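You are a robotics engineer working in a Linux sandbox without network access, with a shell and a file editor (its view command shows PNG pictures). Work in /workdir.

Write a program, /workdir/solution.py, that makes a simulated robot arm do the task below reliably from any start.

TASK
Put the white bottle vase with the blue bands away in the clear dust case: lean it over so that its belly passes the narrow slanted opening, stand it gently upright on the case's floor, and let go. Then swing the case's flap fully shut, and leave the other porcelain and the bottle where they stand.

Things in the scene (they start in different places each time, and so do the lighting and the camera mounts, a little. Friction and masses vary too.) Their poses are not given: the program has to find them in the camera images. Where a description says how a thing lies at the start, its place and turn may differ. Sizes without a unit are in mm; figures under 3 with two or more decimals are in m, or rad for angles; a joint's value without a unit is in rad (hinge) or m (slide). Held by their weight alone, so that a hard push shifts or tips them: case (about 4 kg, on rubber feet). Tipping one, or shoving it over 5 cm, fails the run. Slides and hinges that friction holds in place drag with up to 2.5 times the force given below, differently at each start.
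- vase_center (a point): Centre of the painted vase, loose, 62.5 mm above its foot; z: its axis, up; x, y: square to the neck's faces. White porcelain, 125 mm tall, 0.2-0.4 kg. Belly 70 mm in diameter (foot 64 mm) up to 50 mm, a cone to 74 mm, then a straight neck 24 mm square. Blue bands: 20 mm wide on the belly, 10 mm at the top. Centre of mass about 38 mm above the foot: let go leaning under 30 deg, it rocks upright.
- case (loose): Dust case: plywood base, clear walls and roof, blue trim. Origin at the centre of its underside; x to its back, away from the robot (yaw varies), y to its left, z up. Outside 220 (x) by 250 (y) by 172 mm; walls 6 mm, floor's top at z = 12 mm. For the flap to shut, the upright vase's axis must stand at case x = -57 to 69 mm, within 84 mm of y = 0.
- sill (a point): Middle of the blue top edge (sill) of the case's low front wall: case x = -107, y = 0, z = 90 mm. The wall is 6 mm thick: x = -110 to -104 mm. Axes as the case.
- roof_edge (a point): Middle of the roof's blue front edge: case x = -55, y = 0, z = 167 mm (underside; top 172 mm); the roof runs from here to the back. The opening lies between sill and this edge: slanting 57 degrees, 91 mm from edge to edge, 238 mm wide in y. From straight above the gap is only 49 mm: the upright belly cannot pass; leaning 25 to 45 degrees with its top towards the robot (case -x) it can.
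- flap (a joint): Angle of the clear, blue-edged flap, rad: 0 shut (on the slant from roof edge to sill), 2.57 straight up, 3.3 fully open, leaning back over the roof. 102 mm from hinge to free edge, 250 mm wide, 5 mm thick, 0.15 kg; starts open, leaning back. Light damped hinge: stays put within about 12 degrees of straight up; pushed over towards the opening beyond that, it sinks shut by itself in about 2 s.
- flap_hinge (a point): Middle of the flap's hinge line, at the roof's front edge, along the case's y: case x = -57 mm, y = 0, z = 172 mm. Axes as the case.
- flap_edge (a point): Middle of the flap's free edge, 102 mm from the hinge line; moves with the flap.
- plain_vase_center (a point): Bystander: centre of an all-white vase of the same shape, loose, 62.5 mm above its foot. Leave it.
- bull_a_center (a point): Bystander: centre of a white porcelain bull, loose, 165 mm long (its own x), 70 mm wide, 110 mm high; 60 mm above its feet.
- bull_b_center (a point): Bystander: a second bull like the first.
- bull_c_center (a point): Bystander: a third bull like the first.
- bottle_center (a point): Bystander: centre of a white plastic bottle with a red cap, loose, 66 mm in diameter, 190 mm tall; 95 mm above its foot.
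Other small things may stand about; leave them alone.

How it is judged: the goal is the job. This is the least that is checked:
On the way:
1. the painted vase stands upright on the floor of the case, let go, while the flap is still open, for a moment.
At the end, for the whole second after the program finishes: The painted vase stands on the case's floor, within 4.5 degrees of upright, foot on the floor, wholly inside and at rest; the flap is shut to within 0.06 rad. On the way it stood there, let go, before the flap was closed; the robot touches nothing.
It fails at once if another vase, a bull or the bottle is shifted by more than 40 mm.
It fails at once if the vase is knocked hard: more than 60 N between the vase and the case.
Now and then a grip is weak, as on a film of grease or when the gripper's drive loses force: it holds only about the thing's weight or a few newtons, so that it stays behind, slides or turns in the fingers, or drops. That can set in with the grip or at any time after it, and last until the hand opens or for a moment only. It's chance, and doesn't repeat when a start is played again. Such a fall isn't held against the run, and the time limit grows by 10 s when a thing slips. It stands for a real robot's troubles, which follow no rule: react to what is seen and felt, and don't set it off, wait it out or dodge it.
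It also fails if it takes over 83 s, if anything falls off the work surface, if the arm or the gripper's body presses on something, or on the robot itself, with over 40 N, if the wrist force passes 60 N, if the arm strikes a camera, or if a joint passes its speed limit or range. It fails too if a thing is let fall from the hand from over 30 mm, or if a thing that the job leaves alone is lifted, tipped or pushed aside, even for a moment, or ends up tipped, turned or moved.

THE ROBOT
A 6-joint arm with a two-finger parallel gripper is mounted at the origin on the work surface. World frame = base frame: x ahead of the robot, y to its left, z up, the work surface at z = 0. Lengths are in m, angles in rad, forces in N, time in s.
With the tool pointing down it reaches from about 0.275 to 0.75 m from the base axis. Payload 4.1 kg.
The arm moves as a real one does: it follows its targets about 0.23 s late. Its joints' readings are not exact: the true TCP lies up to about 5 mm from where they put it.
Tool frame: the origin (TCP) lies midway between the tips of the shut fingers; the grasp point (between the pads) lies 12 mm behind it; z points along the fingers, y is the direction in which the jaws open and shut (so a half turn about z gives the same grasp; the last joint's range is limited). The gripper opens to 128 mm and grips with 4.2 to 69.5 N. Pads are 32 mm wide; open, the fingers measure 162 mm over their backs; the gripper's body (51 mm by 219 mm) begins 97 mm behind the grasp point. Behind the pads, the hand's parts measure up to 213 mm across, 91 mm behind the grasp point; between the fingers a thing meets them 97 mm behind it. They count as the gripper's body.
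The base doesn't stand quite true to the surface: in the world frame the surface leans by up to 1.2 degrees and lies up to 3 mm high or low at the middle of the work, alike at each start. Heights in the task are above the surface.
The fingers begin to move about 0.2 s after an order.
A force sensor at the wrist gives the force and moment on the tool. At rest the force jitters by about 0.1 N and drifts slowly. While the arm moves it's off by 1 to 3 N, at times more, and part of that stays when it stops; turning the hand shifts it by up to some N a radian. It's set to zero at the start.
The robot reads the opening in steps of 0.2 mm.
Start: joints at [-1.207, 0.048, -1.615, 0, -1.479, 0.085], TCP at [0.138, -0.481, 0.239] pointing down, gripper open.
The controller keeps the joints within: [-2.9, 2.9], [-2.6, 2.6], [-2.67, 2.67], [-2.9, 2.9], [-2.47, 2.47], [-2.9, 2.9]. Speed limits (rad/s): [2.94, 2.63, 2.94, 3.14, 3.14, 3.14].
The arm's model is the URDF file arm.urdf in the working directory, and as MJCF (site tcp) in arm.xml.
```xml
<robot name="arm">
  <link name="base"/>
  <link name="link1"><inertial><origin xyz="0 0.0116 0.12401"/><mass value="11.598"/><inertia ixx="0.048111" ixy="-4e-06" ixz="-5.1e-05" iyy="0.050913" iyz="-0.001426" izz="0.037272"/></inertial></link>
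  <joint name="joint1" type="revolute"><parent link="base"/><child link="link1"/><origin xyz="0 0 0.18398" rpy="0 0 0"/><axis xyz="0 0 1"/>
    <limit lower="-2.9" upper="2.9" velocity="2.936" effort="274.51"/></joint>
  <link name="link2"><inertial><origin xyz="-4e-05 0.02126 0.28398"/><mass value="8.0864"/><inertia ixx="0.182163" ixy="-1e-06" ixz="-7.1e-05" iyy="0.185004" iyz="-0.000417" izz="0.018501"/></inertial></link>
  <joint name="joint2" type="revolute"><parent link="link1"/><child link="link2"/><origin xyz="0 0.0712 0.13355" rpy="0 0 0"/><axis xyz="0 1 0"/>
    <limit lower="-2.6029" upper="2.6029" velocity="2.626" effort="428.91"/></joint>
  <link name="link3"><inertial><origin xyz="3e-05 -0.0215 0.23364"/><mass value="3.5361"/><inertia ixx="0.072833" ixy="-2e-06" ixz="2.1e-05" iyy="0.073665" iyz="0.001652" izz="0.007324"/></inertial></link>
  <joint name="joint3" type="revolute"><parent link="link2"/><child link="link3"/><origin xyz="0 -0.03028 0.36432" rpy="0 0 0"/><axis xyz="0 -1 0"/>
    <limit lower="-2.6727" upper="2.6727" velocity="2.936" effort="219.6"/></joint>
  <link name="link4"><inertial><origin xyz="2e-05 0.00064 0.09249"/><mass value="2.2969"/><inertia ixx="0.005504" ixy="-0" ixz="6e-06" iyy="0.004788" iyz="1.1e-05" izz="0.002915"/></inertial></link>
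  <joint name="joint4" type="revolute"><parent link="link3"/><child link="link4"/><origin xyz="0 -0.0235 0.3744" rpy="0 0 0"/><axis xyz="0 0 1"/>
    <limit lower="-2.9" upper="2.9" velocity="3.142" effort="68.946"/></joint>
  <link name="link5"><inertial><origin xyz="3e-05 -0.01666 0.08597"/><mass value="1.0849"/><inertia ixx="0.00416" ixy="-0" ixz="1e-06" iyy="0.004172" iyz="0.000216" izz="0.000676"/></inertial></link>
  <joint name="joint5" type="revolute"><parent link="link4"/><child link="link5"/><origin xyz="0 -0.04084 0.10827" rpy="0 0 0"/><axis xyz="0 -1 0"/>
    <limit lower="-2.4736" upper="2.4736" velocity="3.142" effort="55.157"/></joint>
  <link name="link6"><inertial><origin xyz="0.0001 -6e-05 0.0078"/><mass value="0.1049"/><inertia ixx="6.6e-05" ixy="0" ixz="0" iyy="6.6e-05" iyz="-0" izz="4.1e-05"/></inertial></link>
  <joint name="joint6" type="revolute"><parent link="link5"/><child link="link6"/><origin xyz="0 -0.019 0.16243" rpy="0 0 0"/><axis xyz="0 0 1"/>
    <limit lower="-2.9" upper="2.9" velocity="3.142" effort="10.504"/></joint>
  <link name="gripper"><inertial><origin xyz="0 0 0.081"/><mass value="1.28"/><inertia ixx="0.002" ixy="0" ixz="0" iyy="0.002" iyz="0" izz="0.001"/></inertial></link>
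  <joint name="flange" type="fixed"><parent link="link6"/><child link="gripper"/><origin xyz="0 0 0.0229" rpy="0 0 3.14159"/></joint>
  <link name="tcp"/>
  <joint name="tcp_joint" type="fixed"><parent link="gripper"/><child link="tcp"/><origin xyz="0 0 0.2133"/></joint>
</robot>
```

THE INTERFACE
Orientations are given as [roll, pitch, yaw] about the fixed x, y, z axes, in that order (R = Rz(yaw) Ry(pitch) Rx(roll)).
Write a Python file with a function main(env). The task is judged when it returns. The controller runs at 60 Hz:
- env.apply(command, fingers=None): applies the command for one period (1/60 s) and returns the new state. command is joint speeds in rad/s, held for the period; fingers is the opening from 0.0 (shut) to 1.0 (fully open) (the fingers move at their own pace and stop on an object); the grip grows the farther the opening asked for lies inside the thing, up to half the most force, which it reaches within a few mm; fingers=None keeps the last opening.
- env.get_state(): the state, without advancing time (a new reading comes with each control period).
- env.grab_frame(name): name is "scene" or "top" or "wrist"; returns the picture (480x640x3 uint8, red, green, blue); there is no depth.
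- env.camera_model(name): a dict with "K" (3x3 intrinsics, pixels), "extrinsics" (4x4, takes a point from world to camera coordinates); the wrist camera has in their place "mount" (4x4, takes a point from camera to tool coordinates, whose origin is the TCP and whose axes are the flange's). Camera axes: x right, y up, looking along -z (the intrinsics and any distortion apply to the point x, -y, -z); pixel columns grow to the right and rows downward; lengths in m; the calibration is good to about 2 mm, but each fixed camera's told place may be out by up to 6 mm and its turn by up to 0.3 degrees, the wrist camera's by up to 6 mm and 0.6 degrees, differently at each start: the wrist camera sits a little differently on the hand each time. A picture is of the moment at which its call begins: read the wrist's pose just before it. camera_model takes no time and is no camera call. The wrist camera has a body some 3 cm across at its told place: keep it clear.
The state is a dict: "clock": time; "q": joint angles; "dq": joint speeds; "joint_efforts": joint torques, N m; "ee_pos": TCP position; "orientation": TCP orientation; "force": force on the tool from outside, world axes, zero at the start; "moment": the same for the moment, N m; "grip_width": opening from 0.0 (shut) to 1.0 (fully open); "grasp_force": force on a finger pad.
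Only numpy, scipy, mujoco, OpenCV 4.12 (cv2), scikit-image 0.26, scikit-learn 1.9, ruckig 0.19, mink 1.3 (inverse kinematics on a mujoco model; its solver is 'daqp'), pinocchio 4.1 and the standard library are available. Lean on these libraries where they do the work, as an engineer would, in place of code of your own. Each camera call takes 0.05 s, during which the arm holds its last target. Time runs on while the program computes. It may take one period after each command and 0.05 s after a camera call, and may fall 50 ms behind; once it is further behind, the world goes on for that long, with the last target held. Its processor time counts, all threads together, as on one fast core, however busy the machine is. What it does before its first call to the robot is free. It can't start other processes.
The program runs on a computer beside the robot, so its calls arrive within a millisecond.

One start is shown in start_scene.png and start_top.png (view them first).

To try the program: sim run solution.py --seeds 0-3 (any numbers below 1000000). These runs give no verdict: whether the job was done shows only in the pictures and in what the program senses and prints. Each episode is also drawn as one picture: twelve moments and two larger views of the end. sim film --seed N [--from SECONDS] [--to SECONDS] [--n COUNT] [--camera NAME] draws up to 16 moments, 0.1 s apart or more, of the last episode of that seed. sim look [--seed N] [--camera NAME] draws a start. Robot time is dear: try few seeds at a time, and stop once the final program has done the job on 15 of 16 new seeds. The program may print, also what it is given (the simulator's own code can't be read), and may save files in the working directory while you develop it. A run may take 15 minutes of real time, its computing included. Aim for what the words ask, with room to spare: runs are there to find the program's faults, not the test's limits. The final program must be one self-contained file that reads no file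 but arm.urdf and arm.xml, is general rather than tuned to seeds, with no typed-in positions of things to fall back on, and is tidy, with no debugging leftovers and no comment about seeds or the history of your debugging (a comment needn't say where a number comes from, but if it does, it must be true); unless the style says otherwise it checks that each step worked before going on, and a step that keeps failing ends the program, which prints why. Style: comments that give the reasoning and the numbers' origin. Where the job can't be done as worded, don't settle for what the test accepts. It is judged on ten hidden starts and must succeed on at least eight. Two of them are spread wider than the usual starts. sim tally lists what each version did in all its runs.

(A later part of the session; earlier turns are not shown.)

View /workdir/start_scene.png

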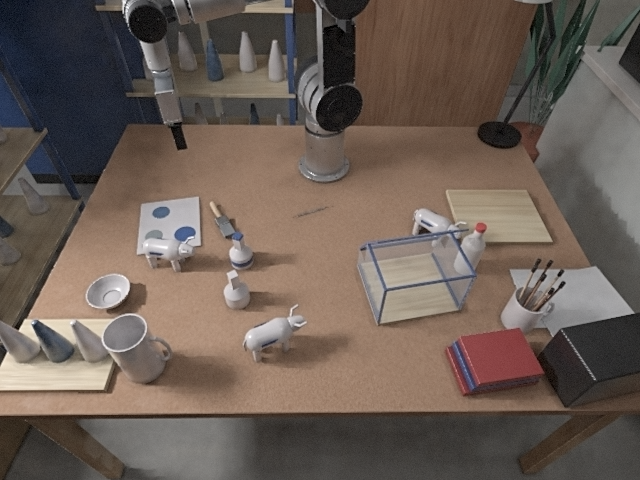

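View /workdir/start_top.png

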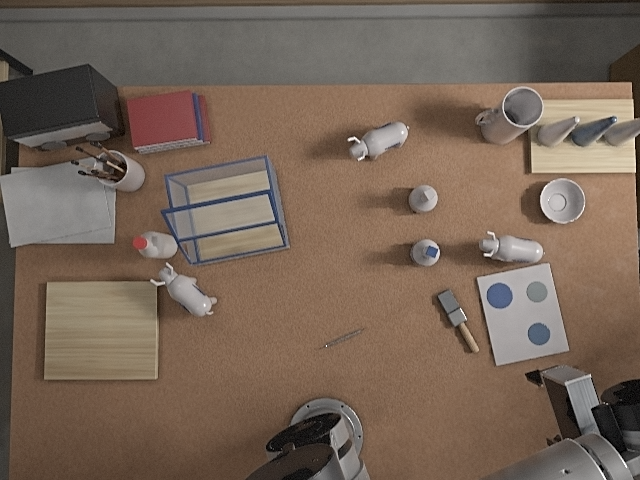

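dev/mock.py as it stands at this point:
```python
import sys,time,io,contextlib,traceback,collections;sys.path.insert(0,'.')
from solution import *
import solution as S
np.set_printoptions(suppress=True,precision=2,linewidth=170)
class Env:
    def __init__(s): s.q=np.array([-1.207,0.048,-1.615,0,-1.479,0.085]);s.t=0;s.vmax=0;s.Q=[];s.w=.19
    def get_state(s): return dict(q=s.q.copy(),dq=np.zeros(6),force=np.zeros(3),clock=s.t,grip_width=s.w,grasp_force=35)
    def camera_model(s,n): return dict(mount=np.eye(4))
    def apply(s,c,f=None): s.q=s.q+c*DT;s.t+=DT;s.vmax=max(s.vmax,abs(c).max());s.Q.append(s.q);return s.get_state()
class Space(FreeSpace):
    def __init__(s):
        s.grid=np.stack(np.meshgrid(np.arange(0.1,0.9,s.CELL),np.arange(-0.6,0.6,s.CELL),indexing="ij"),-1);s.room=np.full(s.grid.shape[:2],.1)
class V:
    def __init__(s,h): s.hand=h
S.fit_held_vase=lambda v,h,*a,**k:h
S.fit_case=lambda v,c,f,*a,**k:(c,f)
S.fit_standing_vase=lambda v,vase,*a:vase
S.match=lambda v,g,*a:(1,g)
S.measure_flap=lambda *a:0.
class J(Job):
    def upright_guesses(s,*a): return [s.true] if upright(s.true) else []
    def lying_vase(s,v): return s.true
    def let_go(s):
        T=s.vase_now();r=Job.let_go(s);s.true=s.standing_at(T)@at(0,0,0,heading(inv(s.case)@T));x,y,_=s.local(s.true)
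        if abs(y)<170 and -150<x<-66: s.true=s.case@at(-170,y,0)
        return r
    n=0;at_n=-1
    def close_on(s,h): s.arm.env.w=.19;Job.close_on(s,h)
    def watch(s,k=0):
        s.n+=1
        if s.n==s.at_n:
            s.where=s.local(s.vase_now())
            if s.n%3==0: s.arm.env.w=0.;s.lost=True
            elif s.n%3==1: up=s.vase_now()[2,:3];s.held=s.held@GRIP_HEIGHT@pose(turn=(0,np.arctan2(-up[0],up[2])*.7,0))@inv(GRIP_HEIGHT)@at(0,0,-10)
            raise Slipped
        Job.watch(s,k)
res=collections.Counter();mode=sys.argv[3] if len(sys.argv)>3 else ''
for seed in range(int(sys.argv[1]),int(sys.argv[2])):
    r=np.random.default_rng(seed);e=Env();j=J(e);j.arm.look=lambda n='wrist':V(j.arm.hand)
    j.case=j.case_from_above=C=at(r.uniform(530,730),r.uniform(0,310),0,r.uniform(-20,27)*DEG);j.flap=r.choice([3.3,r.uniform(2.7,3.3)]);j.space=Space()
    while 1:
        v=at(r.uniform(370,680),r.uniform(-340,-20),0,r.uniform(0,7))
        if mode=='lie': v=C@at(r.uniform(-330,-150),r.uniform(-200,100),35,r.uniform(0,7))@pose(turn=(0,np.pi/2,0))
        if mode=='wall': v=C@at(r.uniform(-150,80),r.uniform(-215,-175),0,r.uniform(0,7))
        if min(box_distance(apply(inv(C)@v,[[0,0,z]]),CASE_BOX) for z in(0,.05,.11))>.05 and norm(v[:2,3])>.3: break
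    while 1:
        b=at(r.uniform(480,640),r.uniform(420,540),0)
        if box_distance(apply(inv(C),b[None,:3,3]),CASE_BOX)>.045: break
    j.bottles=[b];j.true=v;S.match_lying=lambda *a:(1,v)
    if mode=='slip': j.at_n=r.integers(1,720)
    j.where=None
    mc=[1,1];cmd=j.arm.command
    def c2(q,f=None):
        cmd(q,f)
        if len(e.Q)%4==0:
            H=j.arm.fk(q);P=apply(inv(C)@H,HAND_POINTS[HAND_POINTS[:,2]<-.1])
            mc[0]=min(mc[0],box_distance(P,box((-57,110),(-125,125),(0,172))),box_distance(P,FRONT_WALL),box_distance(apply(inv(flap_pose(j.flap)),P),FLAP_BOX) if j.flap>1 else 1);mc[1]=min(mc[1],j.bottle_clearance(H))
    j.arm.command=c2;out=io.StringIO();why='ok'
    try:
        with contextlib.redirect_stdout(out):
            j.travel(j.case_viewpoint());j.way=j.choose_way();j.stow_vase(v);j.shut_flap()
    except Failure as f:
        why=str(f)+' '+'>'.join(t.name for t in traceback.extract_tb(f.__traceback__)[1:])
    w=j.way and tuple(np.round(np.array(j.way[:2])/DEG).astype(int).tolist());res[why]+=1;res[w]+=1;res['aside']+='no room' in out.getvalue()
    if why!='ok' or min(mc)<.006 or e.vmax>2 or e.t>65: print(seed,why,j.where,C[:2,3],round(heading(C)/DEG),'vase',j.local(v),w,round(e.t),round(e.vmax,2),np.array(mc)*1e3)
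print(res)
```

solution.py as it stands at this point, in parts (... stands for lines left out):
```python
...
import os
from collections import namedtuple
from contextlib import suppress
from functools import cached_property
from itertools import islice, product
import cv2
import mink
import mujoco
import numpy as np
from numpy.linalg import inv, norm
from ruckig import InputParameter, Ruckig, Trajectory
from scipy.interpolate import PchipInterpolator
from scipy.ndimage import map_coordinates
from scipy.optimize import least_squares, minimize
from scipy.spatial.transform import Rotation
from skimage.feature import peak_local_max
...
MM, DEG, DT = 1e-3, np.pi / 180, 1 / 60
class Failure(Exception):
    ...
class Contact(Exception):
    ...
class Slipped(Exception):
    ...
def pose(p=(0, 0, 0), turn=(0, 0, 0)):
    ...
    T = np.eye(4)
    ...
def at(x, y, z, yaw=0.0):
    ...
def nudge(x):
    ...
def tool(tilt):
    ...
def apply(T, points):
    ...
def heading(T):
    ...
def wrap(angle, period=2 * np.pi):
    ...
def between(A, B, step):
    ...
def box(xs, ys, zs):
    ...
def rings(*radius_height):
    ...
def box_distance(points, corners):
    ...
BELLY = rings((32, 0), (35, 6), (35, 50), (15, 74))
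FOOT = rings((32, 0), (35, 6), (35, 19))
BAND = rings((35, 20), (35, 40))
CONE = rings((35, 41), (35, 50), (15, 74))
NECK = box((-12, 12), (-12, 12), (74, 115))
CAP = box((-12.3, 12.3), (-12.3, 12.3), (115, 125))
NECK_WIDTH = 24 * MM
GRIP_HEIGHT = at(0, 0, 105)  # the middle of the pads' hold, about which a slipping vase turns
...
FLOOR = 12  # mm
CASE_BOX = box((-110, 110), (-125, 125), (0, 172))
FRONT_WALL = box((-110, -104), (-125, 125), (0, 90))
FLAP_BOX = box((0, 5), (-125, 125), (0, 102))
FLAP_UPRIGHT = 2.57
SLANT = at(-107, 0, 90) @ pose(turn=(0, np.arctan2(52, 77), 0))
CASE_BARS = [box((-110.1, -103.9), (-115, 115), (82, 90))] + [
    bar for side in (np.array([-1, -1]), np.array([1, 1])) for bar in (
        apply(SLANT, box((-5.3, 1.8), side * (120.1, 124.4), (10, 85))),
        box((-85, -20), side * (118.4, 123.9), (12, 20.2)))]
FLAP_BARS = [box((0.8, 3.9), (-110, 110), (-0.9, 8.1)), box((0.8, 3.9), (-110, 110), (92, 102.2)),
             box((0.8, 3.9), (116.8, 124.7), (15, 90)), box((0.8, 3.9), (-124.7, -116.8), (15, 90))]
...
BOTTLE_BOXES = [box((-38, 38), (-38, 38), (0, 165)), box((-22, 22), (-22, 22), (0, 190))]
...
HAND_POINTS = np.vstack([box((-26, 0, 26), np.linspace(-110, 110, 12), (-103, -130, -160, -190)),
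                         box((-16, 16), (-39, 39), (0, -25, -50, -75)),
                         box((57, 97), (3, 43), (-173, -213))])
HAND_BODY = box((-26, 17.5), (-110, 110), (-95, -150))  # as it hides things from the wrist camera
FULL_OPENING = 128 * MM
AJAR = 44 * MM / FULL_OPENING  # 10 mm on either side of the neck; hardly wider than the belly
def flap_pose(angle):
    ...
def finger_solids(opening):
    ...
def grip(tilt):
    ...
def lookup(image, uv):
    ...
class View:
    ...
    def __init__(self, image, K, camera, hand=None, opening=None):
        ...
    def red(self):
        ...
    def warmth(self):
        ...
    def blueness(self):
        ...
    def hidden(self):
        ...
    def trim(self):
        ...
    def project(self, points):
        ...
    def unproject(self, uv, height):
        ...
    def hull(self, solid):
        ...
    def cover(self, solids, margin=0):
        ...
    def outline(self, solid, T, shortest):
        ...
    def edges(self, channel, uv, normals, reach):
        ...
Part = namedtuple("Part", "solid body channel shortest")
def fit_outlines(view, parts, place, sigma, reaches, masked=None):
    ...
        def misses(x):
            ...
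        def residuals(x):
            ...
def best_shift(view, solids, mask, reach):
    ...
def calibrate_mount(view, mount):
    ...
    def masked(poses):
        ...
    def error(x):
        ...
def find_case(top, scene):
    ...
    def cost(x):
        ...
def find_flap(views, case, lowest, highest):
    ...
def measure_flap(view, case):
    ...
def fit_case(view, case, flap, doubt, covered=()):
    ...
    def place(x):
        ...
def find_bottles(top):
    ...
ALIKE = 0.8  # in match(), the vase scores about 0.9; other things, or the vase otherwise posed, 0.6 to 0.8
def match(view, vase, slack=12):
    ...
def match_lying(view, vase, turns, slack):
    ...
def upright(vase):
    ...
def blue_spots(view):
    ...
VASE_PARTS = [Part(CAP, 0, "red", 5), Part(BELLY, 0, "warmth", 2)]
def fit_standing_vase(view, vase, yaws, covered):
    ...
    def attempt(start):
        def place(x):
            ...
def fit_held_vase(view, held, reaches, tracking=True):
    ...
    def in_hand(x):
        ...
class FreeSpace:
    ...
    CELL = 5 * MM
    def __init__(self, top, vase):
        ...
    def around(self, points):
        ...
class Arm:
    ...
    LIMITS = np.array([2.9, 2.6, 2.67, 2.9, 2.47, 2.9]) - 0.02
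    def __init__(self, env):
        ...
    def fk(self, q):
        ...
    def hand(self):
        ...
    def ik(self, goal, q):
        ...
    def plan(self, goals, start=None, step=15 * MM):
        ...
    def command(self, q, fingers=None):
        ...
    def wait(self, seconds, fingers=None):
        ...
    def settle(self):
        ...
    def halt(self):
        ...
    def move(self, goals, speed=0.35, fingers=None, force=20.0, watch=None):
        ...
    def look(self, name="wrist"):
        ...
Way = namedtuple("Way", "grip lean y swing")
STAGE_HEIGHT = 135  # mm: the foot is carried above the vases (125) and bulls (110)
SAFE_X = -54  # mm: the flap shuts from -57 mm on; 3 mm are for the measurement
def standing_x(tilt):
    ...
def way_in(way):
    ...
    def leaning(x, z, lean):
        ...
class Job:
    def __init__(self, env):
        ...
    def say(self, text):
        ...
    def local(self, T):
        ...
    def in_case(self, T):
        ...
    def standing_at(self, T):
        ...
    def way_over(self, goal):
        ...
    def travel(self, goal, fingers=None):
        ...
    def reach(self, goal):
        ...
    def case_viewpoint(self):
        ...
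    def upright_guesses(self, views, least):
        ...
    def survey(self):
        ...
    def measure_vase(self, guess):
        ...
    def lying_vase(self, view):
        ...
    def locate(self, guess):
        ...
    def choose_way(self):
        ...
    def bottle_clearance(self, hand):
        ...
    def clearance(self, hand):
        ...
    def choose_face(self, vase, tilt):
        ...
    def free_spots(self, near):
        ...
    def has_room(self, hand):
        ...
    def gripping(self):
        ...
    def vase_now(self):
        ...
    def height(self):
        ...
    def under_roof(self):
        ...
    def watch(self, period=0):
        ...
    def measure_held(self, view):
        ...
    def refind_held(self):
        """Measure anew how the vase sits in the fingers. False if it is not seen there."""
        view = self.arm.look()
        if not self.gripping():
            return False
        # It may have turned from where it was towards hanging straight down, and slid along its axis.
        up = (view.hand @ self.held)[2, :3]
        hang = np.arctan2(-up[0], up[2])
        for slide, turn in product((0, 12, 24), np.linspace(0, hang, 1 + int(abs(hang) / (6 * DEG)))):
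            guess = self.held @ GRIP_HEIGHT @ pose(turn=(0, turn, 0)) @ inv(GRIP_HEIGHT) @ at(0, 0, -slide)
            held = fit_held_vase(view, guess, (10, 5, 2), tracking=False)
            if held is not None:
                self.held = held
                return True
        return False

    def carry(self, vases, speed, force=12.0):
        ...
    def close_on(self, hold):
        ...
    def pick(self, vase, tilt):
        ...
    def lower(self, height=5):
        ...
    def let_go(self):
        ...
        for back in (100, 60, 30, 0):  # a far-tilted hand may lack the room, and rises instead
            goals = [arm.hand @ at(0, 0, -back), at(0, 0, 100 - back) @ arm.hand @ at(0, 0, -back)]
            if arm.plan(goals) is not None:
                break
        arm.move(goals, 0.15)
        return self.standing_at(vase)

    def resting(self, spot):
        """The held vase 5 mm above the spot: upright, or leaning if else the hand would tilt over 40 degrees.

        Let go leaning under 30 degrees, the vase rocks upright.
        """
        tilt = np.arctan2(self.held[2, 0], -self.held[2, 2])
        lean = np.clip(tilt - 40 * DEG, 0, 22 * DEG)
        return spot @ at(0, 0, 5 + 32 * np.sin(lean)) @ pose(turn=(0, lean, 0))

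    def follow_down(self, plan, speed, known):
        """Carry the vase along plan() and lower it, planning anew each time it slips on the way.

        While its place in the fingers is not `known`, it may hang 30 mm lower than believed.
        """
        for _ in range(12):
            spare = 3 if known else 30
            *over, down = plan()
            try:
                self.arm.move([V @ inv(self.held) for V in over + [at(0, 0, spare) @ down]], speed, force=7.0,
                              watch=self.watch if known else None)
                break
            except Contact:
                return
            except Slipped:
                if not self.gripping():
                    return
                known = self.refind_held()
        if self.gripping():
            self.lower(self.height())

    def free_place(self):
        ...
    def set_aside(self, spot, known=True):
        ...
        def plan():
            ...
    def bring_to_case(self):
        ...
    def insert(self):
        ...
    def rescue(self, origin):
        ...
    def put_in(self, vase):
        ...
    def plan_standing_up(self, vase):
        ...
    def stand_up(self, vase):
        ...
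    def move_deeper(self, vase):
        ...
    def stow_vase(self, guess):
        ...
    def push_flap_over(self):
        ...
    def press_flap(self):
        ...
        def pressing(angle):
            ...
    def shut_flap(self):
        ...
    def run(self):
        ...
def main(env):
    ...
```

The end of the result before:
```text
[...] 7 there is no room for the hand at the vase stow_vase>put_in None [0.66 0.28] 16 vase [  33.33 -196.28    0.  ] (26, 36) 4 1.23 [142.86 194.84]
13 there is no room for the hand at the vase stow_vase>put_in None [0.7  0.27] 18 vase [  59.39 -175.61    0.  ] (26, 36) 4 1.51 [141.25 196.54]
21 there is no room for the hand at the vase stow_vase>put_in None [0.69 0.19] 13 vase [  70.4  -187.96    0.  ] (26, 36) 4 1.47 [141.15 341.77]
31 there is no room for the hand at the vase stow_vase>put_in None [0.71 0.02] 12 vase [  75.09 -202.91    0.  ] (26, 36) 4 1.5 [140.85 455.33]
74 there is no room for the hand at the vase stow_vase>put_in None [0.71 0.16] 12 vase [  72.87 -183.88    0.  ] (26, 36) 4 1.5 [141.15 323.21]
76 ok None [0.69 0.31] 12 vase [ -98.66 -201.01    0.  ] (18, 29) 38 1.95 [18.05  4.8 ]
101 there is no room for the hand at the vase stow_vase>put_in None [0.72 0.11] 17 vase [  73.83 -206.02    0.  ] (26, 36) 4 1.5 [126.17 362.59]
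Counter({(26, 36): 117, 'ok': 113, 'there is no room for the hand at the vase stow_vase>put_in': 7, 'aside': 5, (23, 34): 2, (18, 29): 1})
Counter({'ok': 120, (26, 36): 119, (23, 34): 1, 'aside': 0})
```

```bash
cd /workdir; sed 's/;mc\[1\]=min(mc\[1\],j.bottle_clearance(H))/\n            if mc[0]<.003 and mc[1]==1: mc[1]=.9;print(j.local(H),(inv(C)@H)[:3,2],j.flap,j.way,[t.name for t in traceback.extract_stack()][1:],file=sys.stderr)/' dev/mock.py > dev/m2.py; python dev/m2.py 67 68 slip; python dev/m2.py 117 118 slip
```

```text
67 ok [-32.2  -37.37  62.71] [0.61 0.04] 4 vase [-129.23 -272.04    0.  ] (26, 36) 32 1.98 [ -1.79 900.  ]
Counter({'ok': 1, (26, 36): 1, 'aside': 0})
117 ok [-31.29 -40.3   68.83] [0.71 0.05] 8 vase [-262.83 -128.66    0.  ] (26, 36) 30 1.99 [ -2.48 900.  ]
Counter({'ok': 1, (26, 36): 1, 'aside': 0})
[-54.77 -37.98 117.31] [ 0.13  0.02 -0.99] 2.878345573081115 Way(grip=0.4537856055185257, lean=0.6283185307179586, y=-45, swing=0.3839724354387525) ['stow_vase', 'rescue', 'follow_down', 'move', 'c2']
[-55.66 -41.04 118.02] [ 0.12  0.01 -0.99] 2.9162797626788595 Way(grip=0.4537856055185257, lean=0.6283185307179586, y=-45, swing=0.20943951023931956) ['stow_vase', 'rescue', 'follow_down', 'move', 'c2']
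```

```bash
cd /workdir; sed -i 's/np.arctan2(-up\[0\],up\[2\])/np.arctan2(up[0],up[2])/' dev/mock.py; python - <<'E'
exec(open('dev/ed.py').read())
rep("np.arctan2(-up[0], up[2])","np.arctan2(up[0], up[2])")
cut("    def resting","    def follow_down",'''    def resting(self, spot):
        """The held vase 5 mm above the spot, upright unless it has turned far in the fingers.

        The hand cannot tilt much over 40 degrees down here, nor in the case less than planned;
        the vase then leans by the rest. Let go leaning under 30 degrees, it rocks upright.
        """
        tilt = np.arctan2(self.held[2, 0], -self.held[2, 2])
        possible = np.clip(tilt, self.way.grip if self.in_case(spot) else 0, 40 * DEG)
        lean = np.clip(tilt - possible, -22 * DEG, 22 * DEG)
        return spot @ at(0, 0, 5 + 32 * abs(np.sin(lean))) @ pose(turn=(0, lean, 0))

''')
save()
E
export OPENBLAS_NUM_THREADS=1; for i in 0 1 2; do python dev/mock.py ${i}00 ${i}99 slip > data/m$i.txt 2>&1 & done; wait; cat data/m[012].txt; sed -n '1,330p' solution.py
```

```bash
cd /workdir; sed -n '330,760p' solution.py
```

```bash
cd /workdir; sed -n '760,$p' solution.py
```

```text
83 ok [-114.38  -41.72  126.97] [0.59 0.01] 10 vase [ -94.33 -204.87    0.  ] (26, 36) 42 2.08 [ 23.79 340.91]
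Counter({'ok': 99, (26, 36): 97, (23, 34): 1, (18, 29): 1, 'aside': 0})
Counter({'ok': 99, (26, 36): 96, (23, 34): 3, 'aside': 1})
Counter({'ok': 99, (26, 36): 97, (23, 34): 1, (22, 30): 1, 'aside': 0})
"""Put the painted vase away in the dust case and shut the flap.

The fixed cameras find the case and the vase to about a centimetre. The opening leaves only
7 mm on either side of the belly, so everything is then measured again with the wrist camera,
whose mount is first calibrated on the hand's own fingers. The neck is gripped with the hand
already tilted towards the robot: with the vase upright under the roof, the fingers then still
pass below the roof's edge. The wrist camera watches the vase all the while it is held.

Poses are 4x4 matrices in m. A vase's frame has its origin at the centre of the foot.
"""
import os
from collections import namedtuple
from contextlib import suppress
from functools import cached_property
from itertools import islice, product

import cv2
import mink
import mujoco
import numpy as np
from numpy.linalg import inv, norm
from ruckig import InputParameter, Ruckig, Trajectory
from scipy.interpolate import PchipInterpolator
from scipy.ndimage import map_coordinates
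from scipy.optimize import least_squares, minimize
from scipy.spatial.transform import Rotation
from skimage.feature import peak_local_max

cv2.setNumThreads(1)  # all threads' time is charged, so more of them gain nothing

MM, DEG, DT = 1e-3, np.pi / 180, 1 / 60


class Failure(Exception):
    """A step cannot be done; the message says why."""


class Contact(Exception):
    """A move was stopped by an unexpected force."""


class Slipped(Exception):
    """The vase has moved in the fingers or left them."""


# ---------------------------------------------------------------- geometry

def pose(p=(0, 0, 0), turn=(0, 0, 0)):
    """Pose from a position and a rotation vector."""
    T = np.eye(4)
    T[:3, :3] = cv2.Rodrigues(np.asarray(turn, float))[0]
    T[:3, 3] = p
    return T


def at(x, y, z, yaw=0.0):
    """Upright pose at a position given in mm."""
    return pose(np.array([x, y, z]) * MM, (0, 0, yaw))


def nudge(x):
    """Small change of pose from three shifts in mm and three turns in degrees."""
    return pose(x[:3] * MM, x[3:6] * DEG)


def tool(tilt):
    """Tool pointing down, then tilted so that the wrist moves to -x; jaws along y, camera on top."""
    return pose(turn=(0, -tilt, 0)) @ pose(turn=(np.pi, 0, 0))


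def apply(T, points):
    return np.asarray(points) @ T[:3, :3].T + T[:3, 3]


def heading(T):
    return np.arctan2(T[1, 0], T[0, 0])


def wrap(angle, period=2 * np.pi):
    return (angle + period / 2) % period - period / 2


def between(A, B, step):
    """Poses on the straight way from A (left out) to B, `step` m or 5 * `step` rad apart at most."""
    turn = Rotation.from_matrix(A[:3, :3].T @ B[:3, :3]).as_rotvec()
    shift = B[:3, 3] - A[:3, 3]
    n = int(max(norm(shift), norm(turn) / 5) / step) + 1
    return [pose(s * shift) @ A @ pose(turn=s * turn) for s in np.arange(1, n + 1) / n]


def box(xs, ys, zs):
    """All points with these coordinates (mm): two of each give a box's corners."""
    return np.array(list(product(xs, ys, zs)), float) * MM


def rings(*radius_height):
    """Corners of a round body from (radius, height) pairs in mm."""
    a = np.arange(36) * 10 * DEG
    return np.vstack([np.c_[r * np.cos(a), r * np.sin(a), np.full(36, z)]
                      for r, z in radius_height]) * MM


def box_distance(points, corners):
    """Least signed distance from the points to a box that is square to the axes."""
    d = np.maximum(corners.min(0) - points, points - corners.max(0))
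    return (norm(np.maximum(d, 0), axis=1) + np.minimum(d.max(1), 0)).min()


# The vase, from the task; the cone's top and the band's height were read from wrist pictures.
BELLY = rings((32, 0), (35, 6), (35, 50), (15, 74))
FOOT = rings((32, 0), (35, 6), (35, 19))
BAND = rings((35, 20), (35, 40))
CONE = rings((35, 41), (35, 50), (15, 74))
NECK = box((-12, 12), (-12, 12), (74, 115))
CAP = box((-12.3, 12.3), (-12.3, 12.3), (115, 125))
NECK_WIDTH = 24 * MM
GRIP_HEIGHT = at(0, 0, 105)  # the middle of the pads' hold, about which a slipping vase turns

# The case, from the task; the blue bars' cross-sections were fitted to wrist pictures.
FLOOR = 12  # mm
CASE_BOX = box((-110, 110), (-125, 125), (0, 172))
FRONT_WALL = box((-110, -104), (-125, 125), (0, 90))
FLAP_BOX = box((0, 5), (-125, 125), (0, 102))
FLAP_UPRIGHT = 2.57
SLANT = at(-107, 0, 90) @ pose(turn=(0, np.arctan2(52, 77), 0))
CASE_BARS = [box((-110.1, -103.9), (-115, 115), (82, 90))] + [
    bar for side in (np.array([-1, -1]), np.array([1, 1])) for bar in (
        apply(SLANT, box((-5.3, 1.8), side * (120.1, 124.4), (10, 85))),
        box((-85, -20), side * (118.4, 123.9), (12, 20.2)))]
FLAP_BARS = [box((0.8, 3.9), (-110, 110), (-0.9, 8.1)), box((0.8, 3.9), (-110, 110), (92, 102.2)),
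             box((0.8, 3.9), (116.8, 124.7), (15, 90)), box((0.8, 3.9), (-124.7, -116.8), (15, 90))]

# Boxes round the bottle's body and cap, with 5 mm for the top camera's error.
BOTTLE_BOXES = [box((-38, 38), (-38, 38), (0, 165)), box((-22, 22), (-22, 22), (0, 190))]

# The hand, for clearance checks: points over its body (51 x 219 mm, from 103 mm behind the
# TCP), its half-open fingers, and the camera.
HAND_POINTS = np.vstack([box((-26, 0, 26), np.linspace(-110, 110, 12), (-103, -130, -160, -190)),
                         box((-16, 16), (-39, 39), (0, -25, -50, -75)),
                         box((57, 97), (3, 43), (-173, -213))])
HAND_BODY = box((-26, 17.5), (-110, 110), (-95, -150))  # as it hides things from the wrist camera
FULL_OPENING = 128 * MM
AJAR = 44 * MM / FULL_OPENING  # 10 mm on either side of the neck; hardly wider than the belly


def flap_pose(angle):
    """The flap in the case's frame: origin on the hinge, z towards the free edge."""
    return at(-57, 0, 172) @ pose(turn=(0, angle - FLAP_UPRIGHT, 0))


def finger_solids(opening):
    """Each finger's tapering plate and the two halves of its V-grooved pad (fitted to wrist pictures)."""
    solids = []
    for side in (-1, 1):
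        inner = opening * FULL_OPENING / 2 / MM
        ridge, groove, tip, root = (side * (inner + np.array(y)) for y in ((0, 9), (5.5, 9), (9, 15.4), (9, 18.2)))
        solids.append(np.vstack([box((-15.8, 15.8), tip, [0]), box((-15.8, 15.8), root, [-95])]))
        solids += [np.vstack([box((12.4 * half, 14.4 * half), ridge, (-57.5, 0)), box([0], groove, (-57.5, 0))])
                   for half in (-1, 1)]
    return solids


def grip(tilt):
    """The tool in the vase's frame. The pads' lowest corner stays 4 mm above the cone."""
    return at(0, 0, 78 + 16 * np.sin(tilt)) @ tool(tilt)


# ---------------------------------------------------------------- vision

def lookup(image, uv):
    return map_coordinates(image, np.moveaxis(uv[..., ::-1], -1, 0), order=1)


class View:
    """A picture and the camera's pose; for the wrist camera also the hand's pose and opening."""

    def __init__(self, image, K, camera, hand=None, opening=None):
        self.image, self.K, self.hand, self.opening = image, K, hand, opening
        self.eye, self.axes = camera[:3, 3], camera[:3, :3]

    @cached_property
    def red(self):
        """Blue trim and black fingers are dark in this channel, all around them bright."""
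        return self.image[..., 0].astype(np.float32)

    @cached_property
    def warmth(self):
        """Red minus blue: parts white porcelain from table and plywood, even on its shaded side."""
        return self.red - self.image[..., 2]

    @cached_property
    def blueness(self):
        """Free of the lighting: about -0.25 on the table, 0 on white, +0.25 on blue."""
        return -self.warmth / (self.red + self.image[..., 2] + 20)

    @cached_property
    def hidden(self):
        """Mask of what the hand covers in the wrist camera's picture."""
        if self.hand is None:
            return self.cover([])
        return self.cover([apply(self.hand, s) for s in finger_solids(self.opening) + [HAND_BODY]], 3)

    @cached_property
    def trim(self):
        """0..1: how much bluer than its surroundings a narrow line is."""
        size = 9 if self.hand is None else 35  # px, a little wider than the widest bar
        ridge = cv2.morphologyEx(cv2.GaussianBlur(self.blueness, (0, 0), 0.7), cv2.MORPH_TOPHAT,
                                 np.ones((size, size), np.uint8))
        # Capped early, so that a long faint bar outweighs a short bright one such as a book's spine.
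        return cv2.GaussianBlur(np.clip((ridge - 0.025) / (0.06 if self.hand is None else 0.15), 0, 1), (0, 0), 1.2)

    def project(self, points):
        c = (points - self.eye) @ self.axes
        return self.K[:2, 2] + self.K[0, 0] * c[..., :2] * (-1, 1) / c[..., 2:]

    def unproject(self, uv, height):
        x, y = (uv - self.K[:2, 2]) / self.K[0, 0]
        ray = self.axes @ (x, -y, -1)
        return self.eye + ray * (height - self.eye[2]) / ray[2]

    def hull(self, solid):
        return np.int32(np.round(cv2.convexHull(np.float32(self.project(solid)))))

    def cover(self, solids, margin=0):
        """Mask of the convex solids' silhouettes, grown by `margin` px."""
        mask = np.zeros(self.image.shape[:2], np.uint8)
        for solid in solids:
            cv2.fillConvexPoly(mask, self.hull(solid), 1)
        return cv2.dilate(mask, np.ones((2 * margin + 1,) * 2, np.uint8))

    def outline(self, solid, T, shortest):
        """Points of the solid, about 6 px apart, on its silhouette when it stands at T, and the
        outward normals there. Sides under `shortest` px are left out."""
        uv = self.project(apply(T, solid))
        a = cv2.convexHull(np.float32(uv), returnPoints=False)[:, 0]
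        b = np.roll(a, -1)
        length = norm(uv[b] - uv[a], axis=1)
        count = np.where(length >= shortest, np.clip(length // 6, 1, 30), 0).astype(int)
        side = np.repeat(np.arange(len(a)), count)
        s = ((np.arange(len(side)) - (np.cumsum(count) - count)[side] + 0.5) / count[side])[:, None]
        a, b = a[side], b[side]
        return solid[a] * (1 - s) + solid[b] * s, (uv[b] - uv[a])[:, ::-1] * (1, -1) / length[side, None]

    def edges(self, channel, uv, normals, reach):
        """The steepest rise within `reach` px along each normal, and whether it is a real edge."""
        t = np.arange(-reach - 1, reach + 1.1, 0.5)
        line = uv[:, None] + t[:, None] * normals[:, None]
        across = normals[:, None, ::-1] * (1, -1)
        profile = (lookup(getattr(self, channel), line + across)
                   + lookup(getattr(self, channel), line - across)) / 2
        rise = profile[:, 4:] - profile[:, :-4]
        row, best = np.arange(len(uv)), rise.argmax(1)
        k = np.clip(best, 1, rise.shape[1] - 2)
        before, peak, after = rise[row, k - 1], rise[row, k], rise[row, k + 1]
        offset = t[k + 2] + 0.25 * (before - after) / np.minimum(before - 2 * peak + after, -1e-6)
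        noise = 8 if channel == "red" else 4  # grey levels; colour is smoother than brightness
        return uv + offset[:, None] * normals, (best == k) & (peak > noise)


# A convex solid on body number `body` whose `channel` is lower inside its silhouette than outside.
Part = namedtuple("Part", "solid body channel shortest")


def fit_outlines(view, parts, place, sigma, reaches, masked=None):
    """Find x, near zero within `sigma`, so that the parts at the poses place(x) meet the picture's edges.

    Edges are sought anew within each of `reaches` (px), except under the mask masked(poses),
    by default the hand. Returns x and each part's share of visible outline that met an edge.
    """
    x = np.zeros(len(sigma))
    for reach in reaches:
        poses, found, expected = place(x), [], []
        mask = masked(poses) if masked else view.hidden
        for i, part in enumerate(parts):
            points, normals = view.outline(part.solid, poses[part.body], part.shortest)
            uv = view.project(apply(poses[part.body], points))
            beyond = np.round(uv + 3 * normals).astype(int)
            seen = ((beyond > reach + 5) & (beyond < np.array(mask.shape[::-1]) - reach - 5)).all(1)
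            seen[seen] = mask[beyond[seen, 1], beyond[seen, 0]] == 0
            expected.append(max(seen.sum(), 1))
            uv, real = view.edges(part.channel, uv[seen], normals[seen], reach)
            found.append((points[seen][real], normals[seen][real], uv[real], np.full(real.sum(), i)))
        points, normals, uv, owner = map(np.concatenate, zip(*found))
        body = np.array([part.body for part in parts])[owner]

        def misses(x):
            moved = np.array([apply(T, points) for T in place(x)])[body, np.arange(len(body))]
            return ((view.project(moved) - uv) * normals).sum(1)

        def residuals(x):
            # Cauchy loss on the edges only: scipy's own would weaken the prior as well.
            e, scale = misses(x), max(0.5, reach / 3)
            return np.r_[np.sign(e) * scale * np.sqrt(np.log1p((e / scale) ** 2)), x / sigma]

        # Solved for x + 1, because the solver sizes its first step by the starting point.
        x = least_squares(lambda y: residuals(y - 1), x + 1, method="lm", ftol=1e-3, xtol=1e-3).x - 1
    return x, np.bincount(owner[np.abs(misses(x)) < 1.2], minlength=len(parts)) / expected


def best_shift(view, solids, mask, reach):
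    """The shift, on a grid within `reach` mm, that makes these solids darkest against their surroundings.

    It gives the edge fit its start, which would else lock onto a wrong edge.
    """
    points, normals = map(np.vstack, zip(*(view.outline(s, np.eye(4), 8) for s in solids)))
    seen = lookup(1 - mask, view.project(points) + 3 * normals) == 1
    points, normals = points[seen][::2], normals[seen][::2]
    across = np.arange(-reach, reach + 0.1, 1.5)
    shifts = box(across, across, np.linspace(-reach, reach, 5)) @ view.axes.T
    uv = np.round(view.project(points + shifts[:, None])[:, :, None] + 2.5 * normals[:, None] * [[1], [-1]])
    red = view.red[np.int32(uv[..., 1]).clip(0, 479), np.int32(uv[..., 0]).clip(0, 639)]
    return pose(shifts[np.clip(red[..., 0] - red[..., 1], 0, 30).sum(1).argmax()])


def calibrate_mount(view, mount):
    """The wrist camera's true mount, from where the open fingers appear in its picture."""
    solids = finger_solids(view.opening)

    def masked(poses):
        return view.cover([apply(poses[0], s) for s in solids + [HAND_BODY]])

    shift = best_shift(view, [apply(view.hand, s) for s in solids], masked([view.hand]), 9)
    start = inv(view.hand) @ shift @ view.hand

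    def error(x):
        return start @ mount @ nudge(x) @ inv(mount)

    x, met = fit_outlines(view, [Part(s, 0, "red", 8) for s in solids], lambda x: [view.hand @ error(x)],
                          np.array([3, 3, 3, 0.3, 0.3, 0.3]), (5, 3, 2), masked)
    if min(met[0], met[3]) < 0.5:
```

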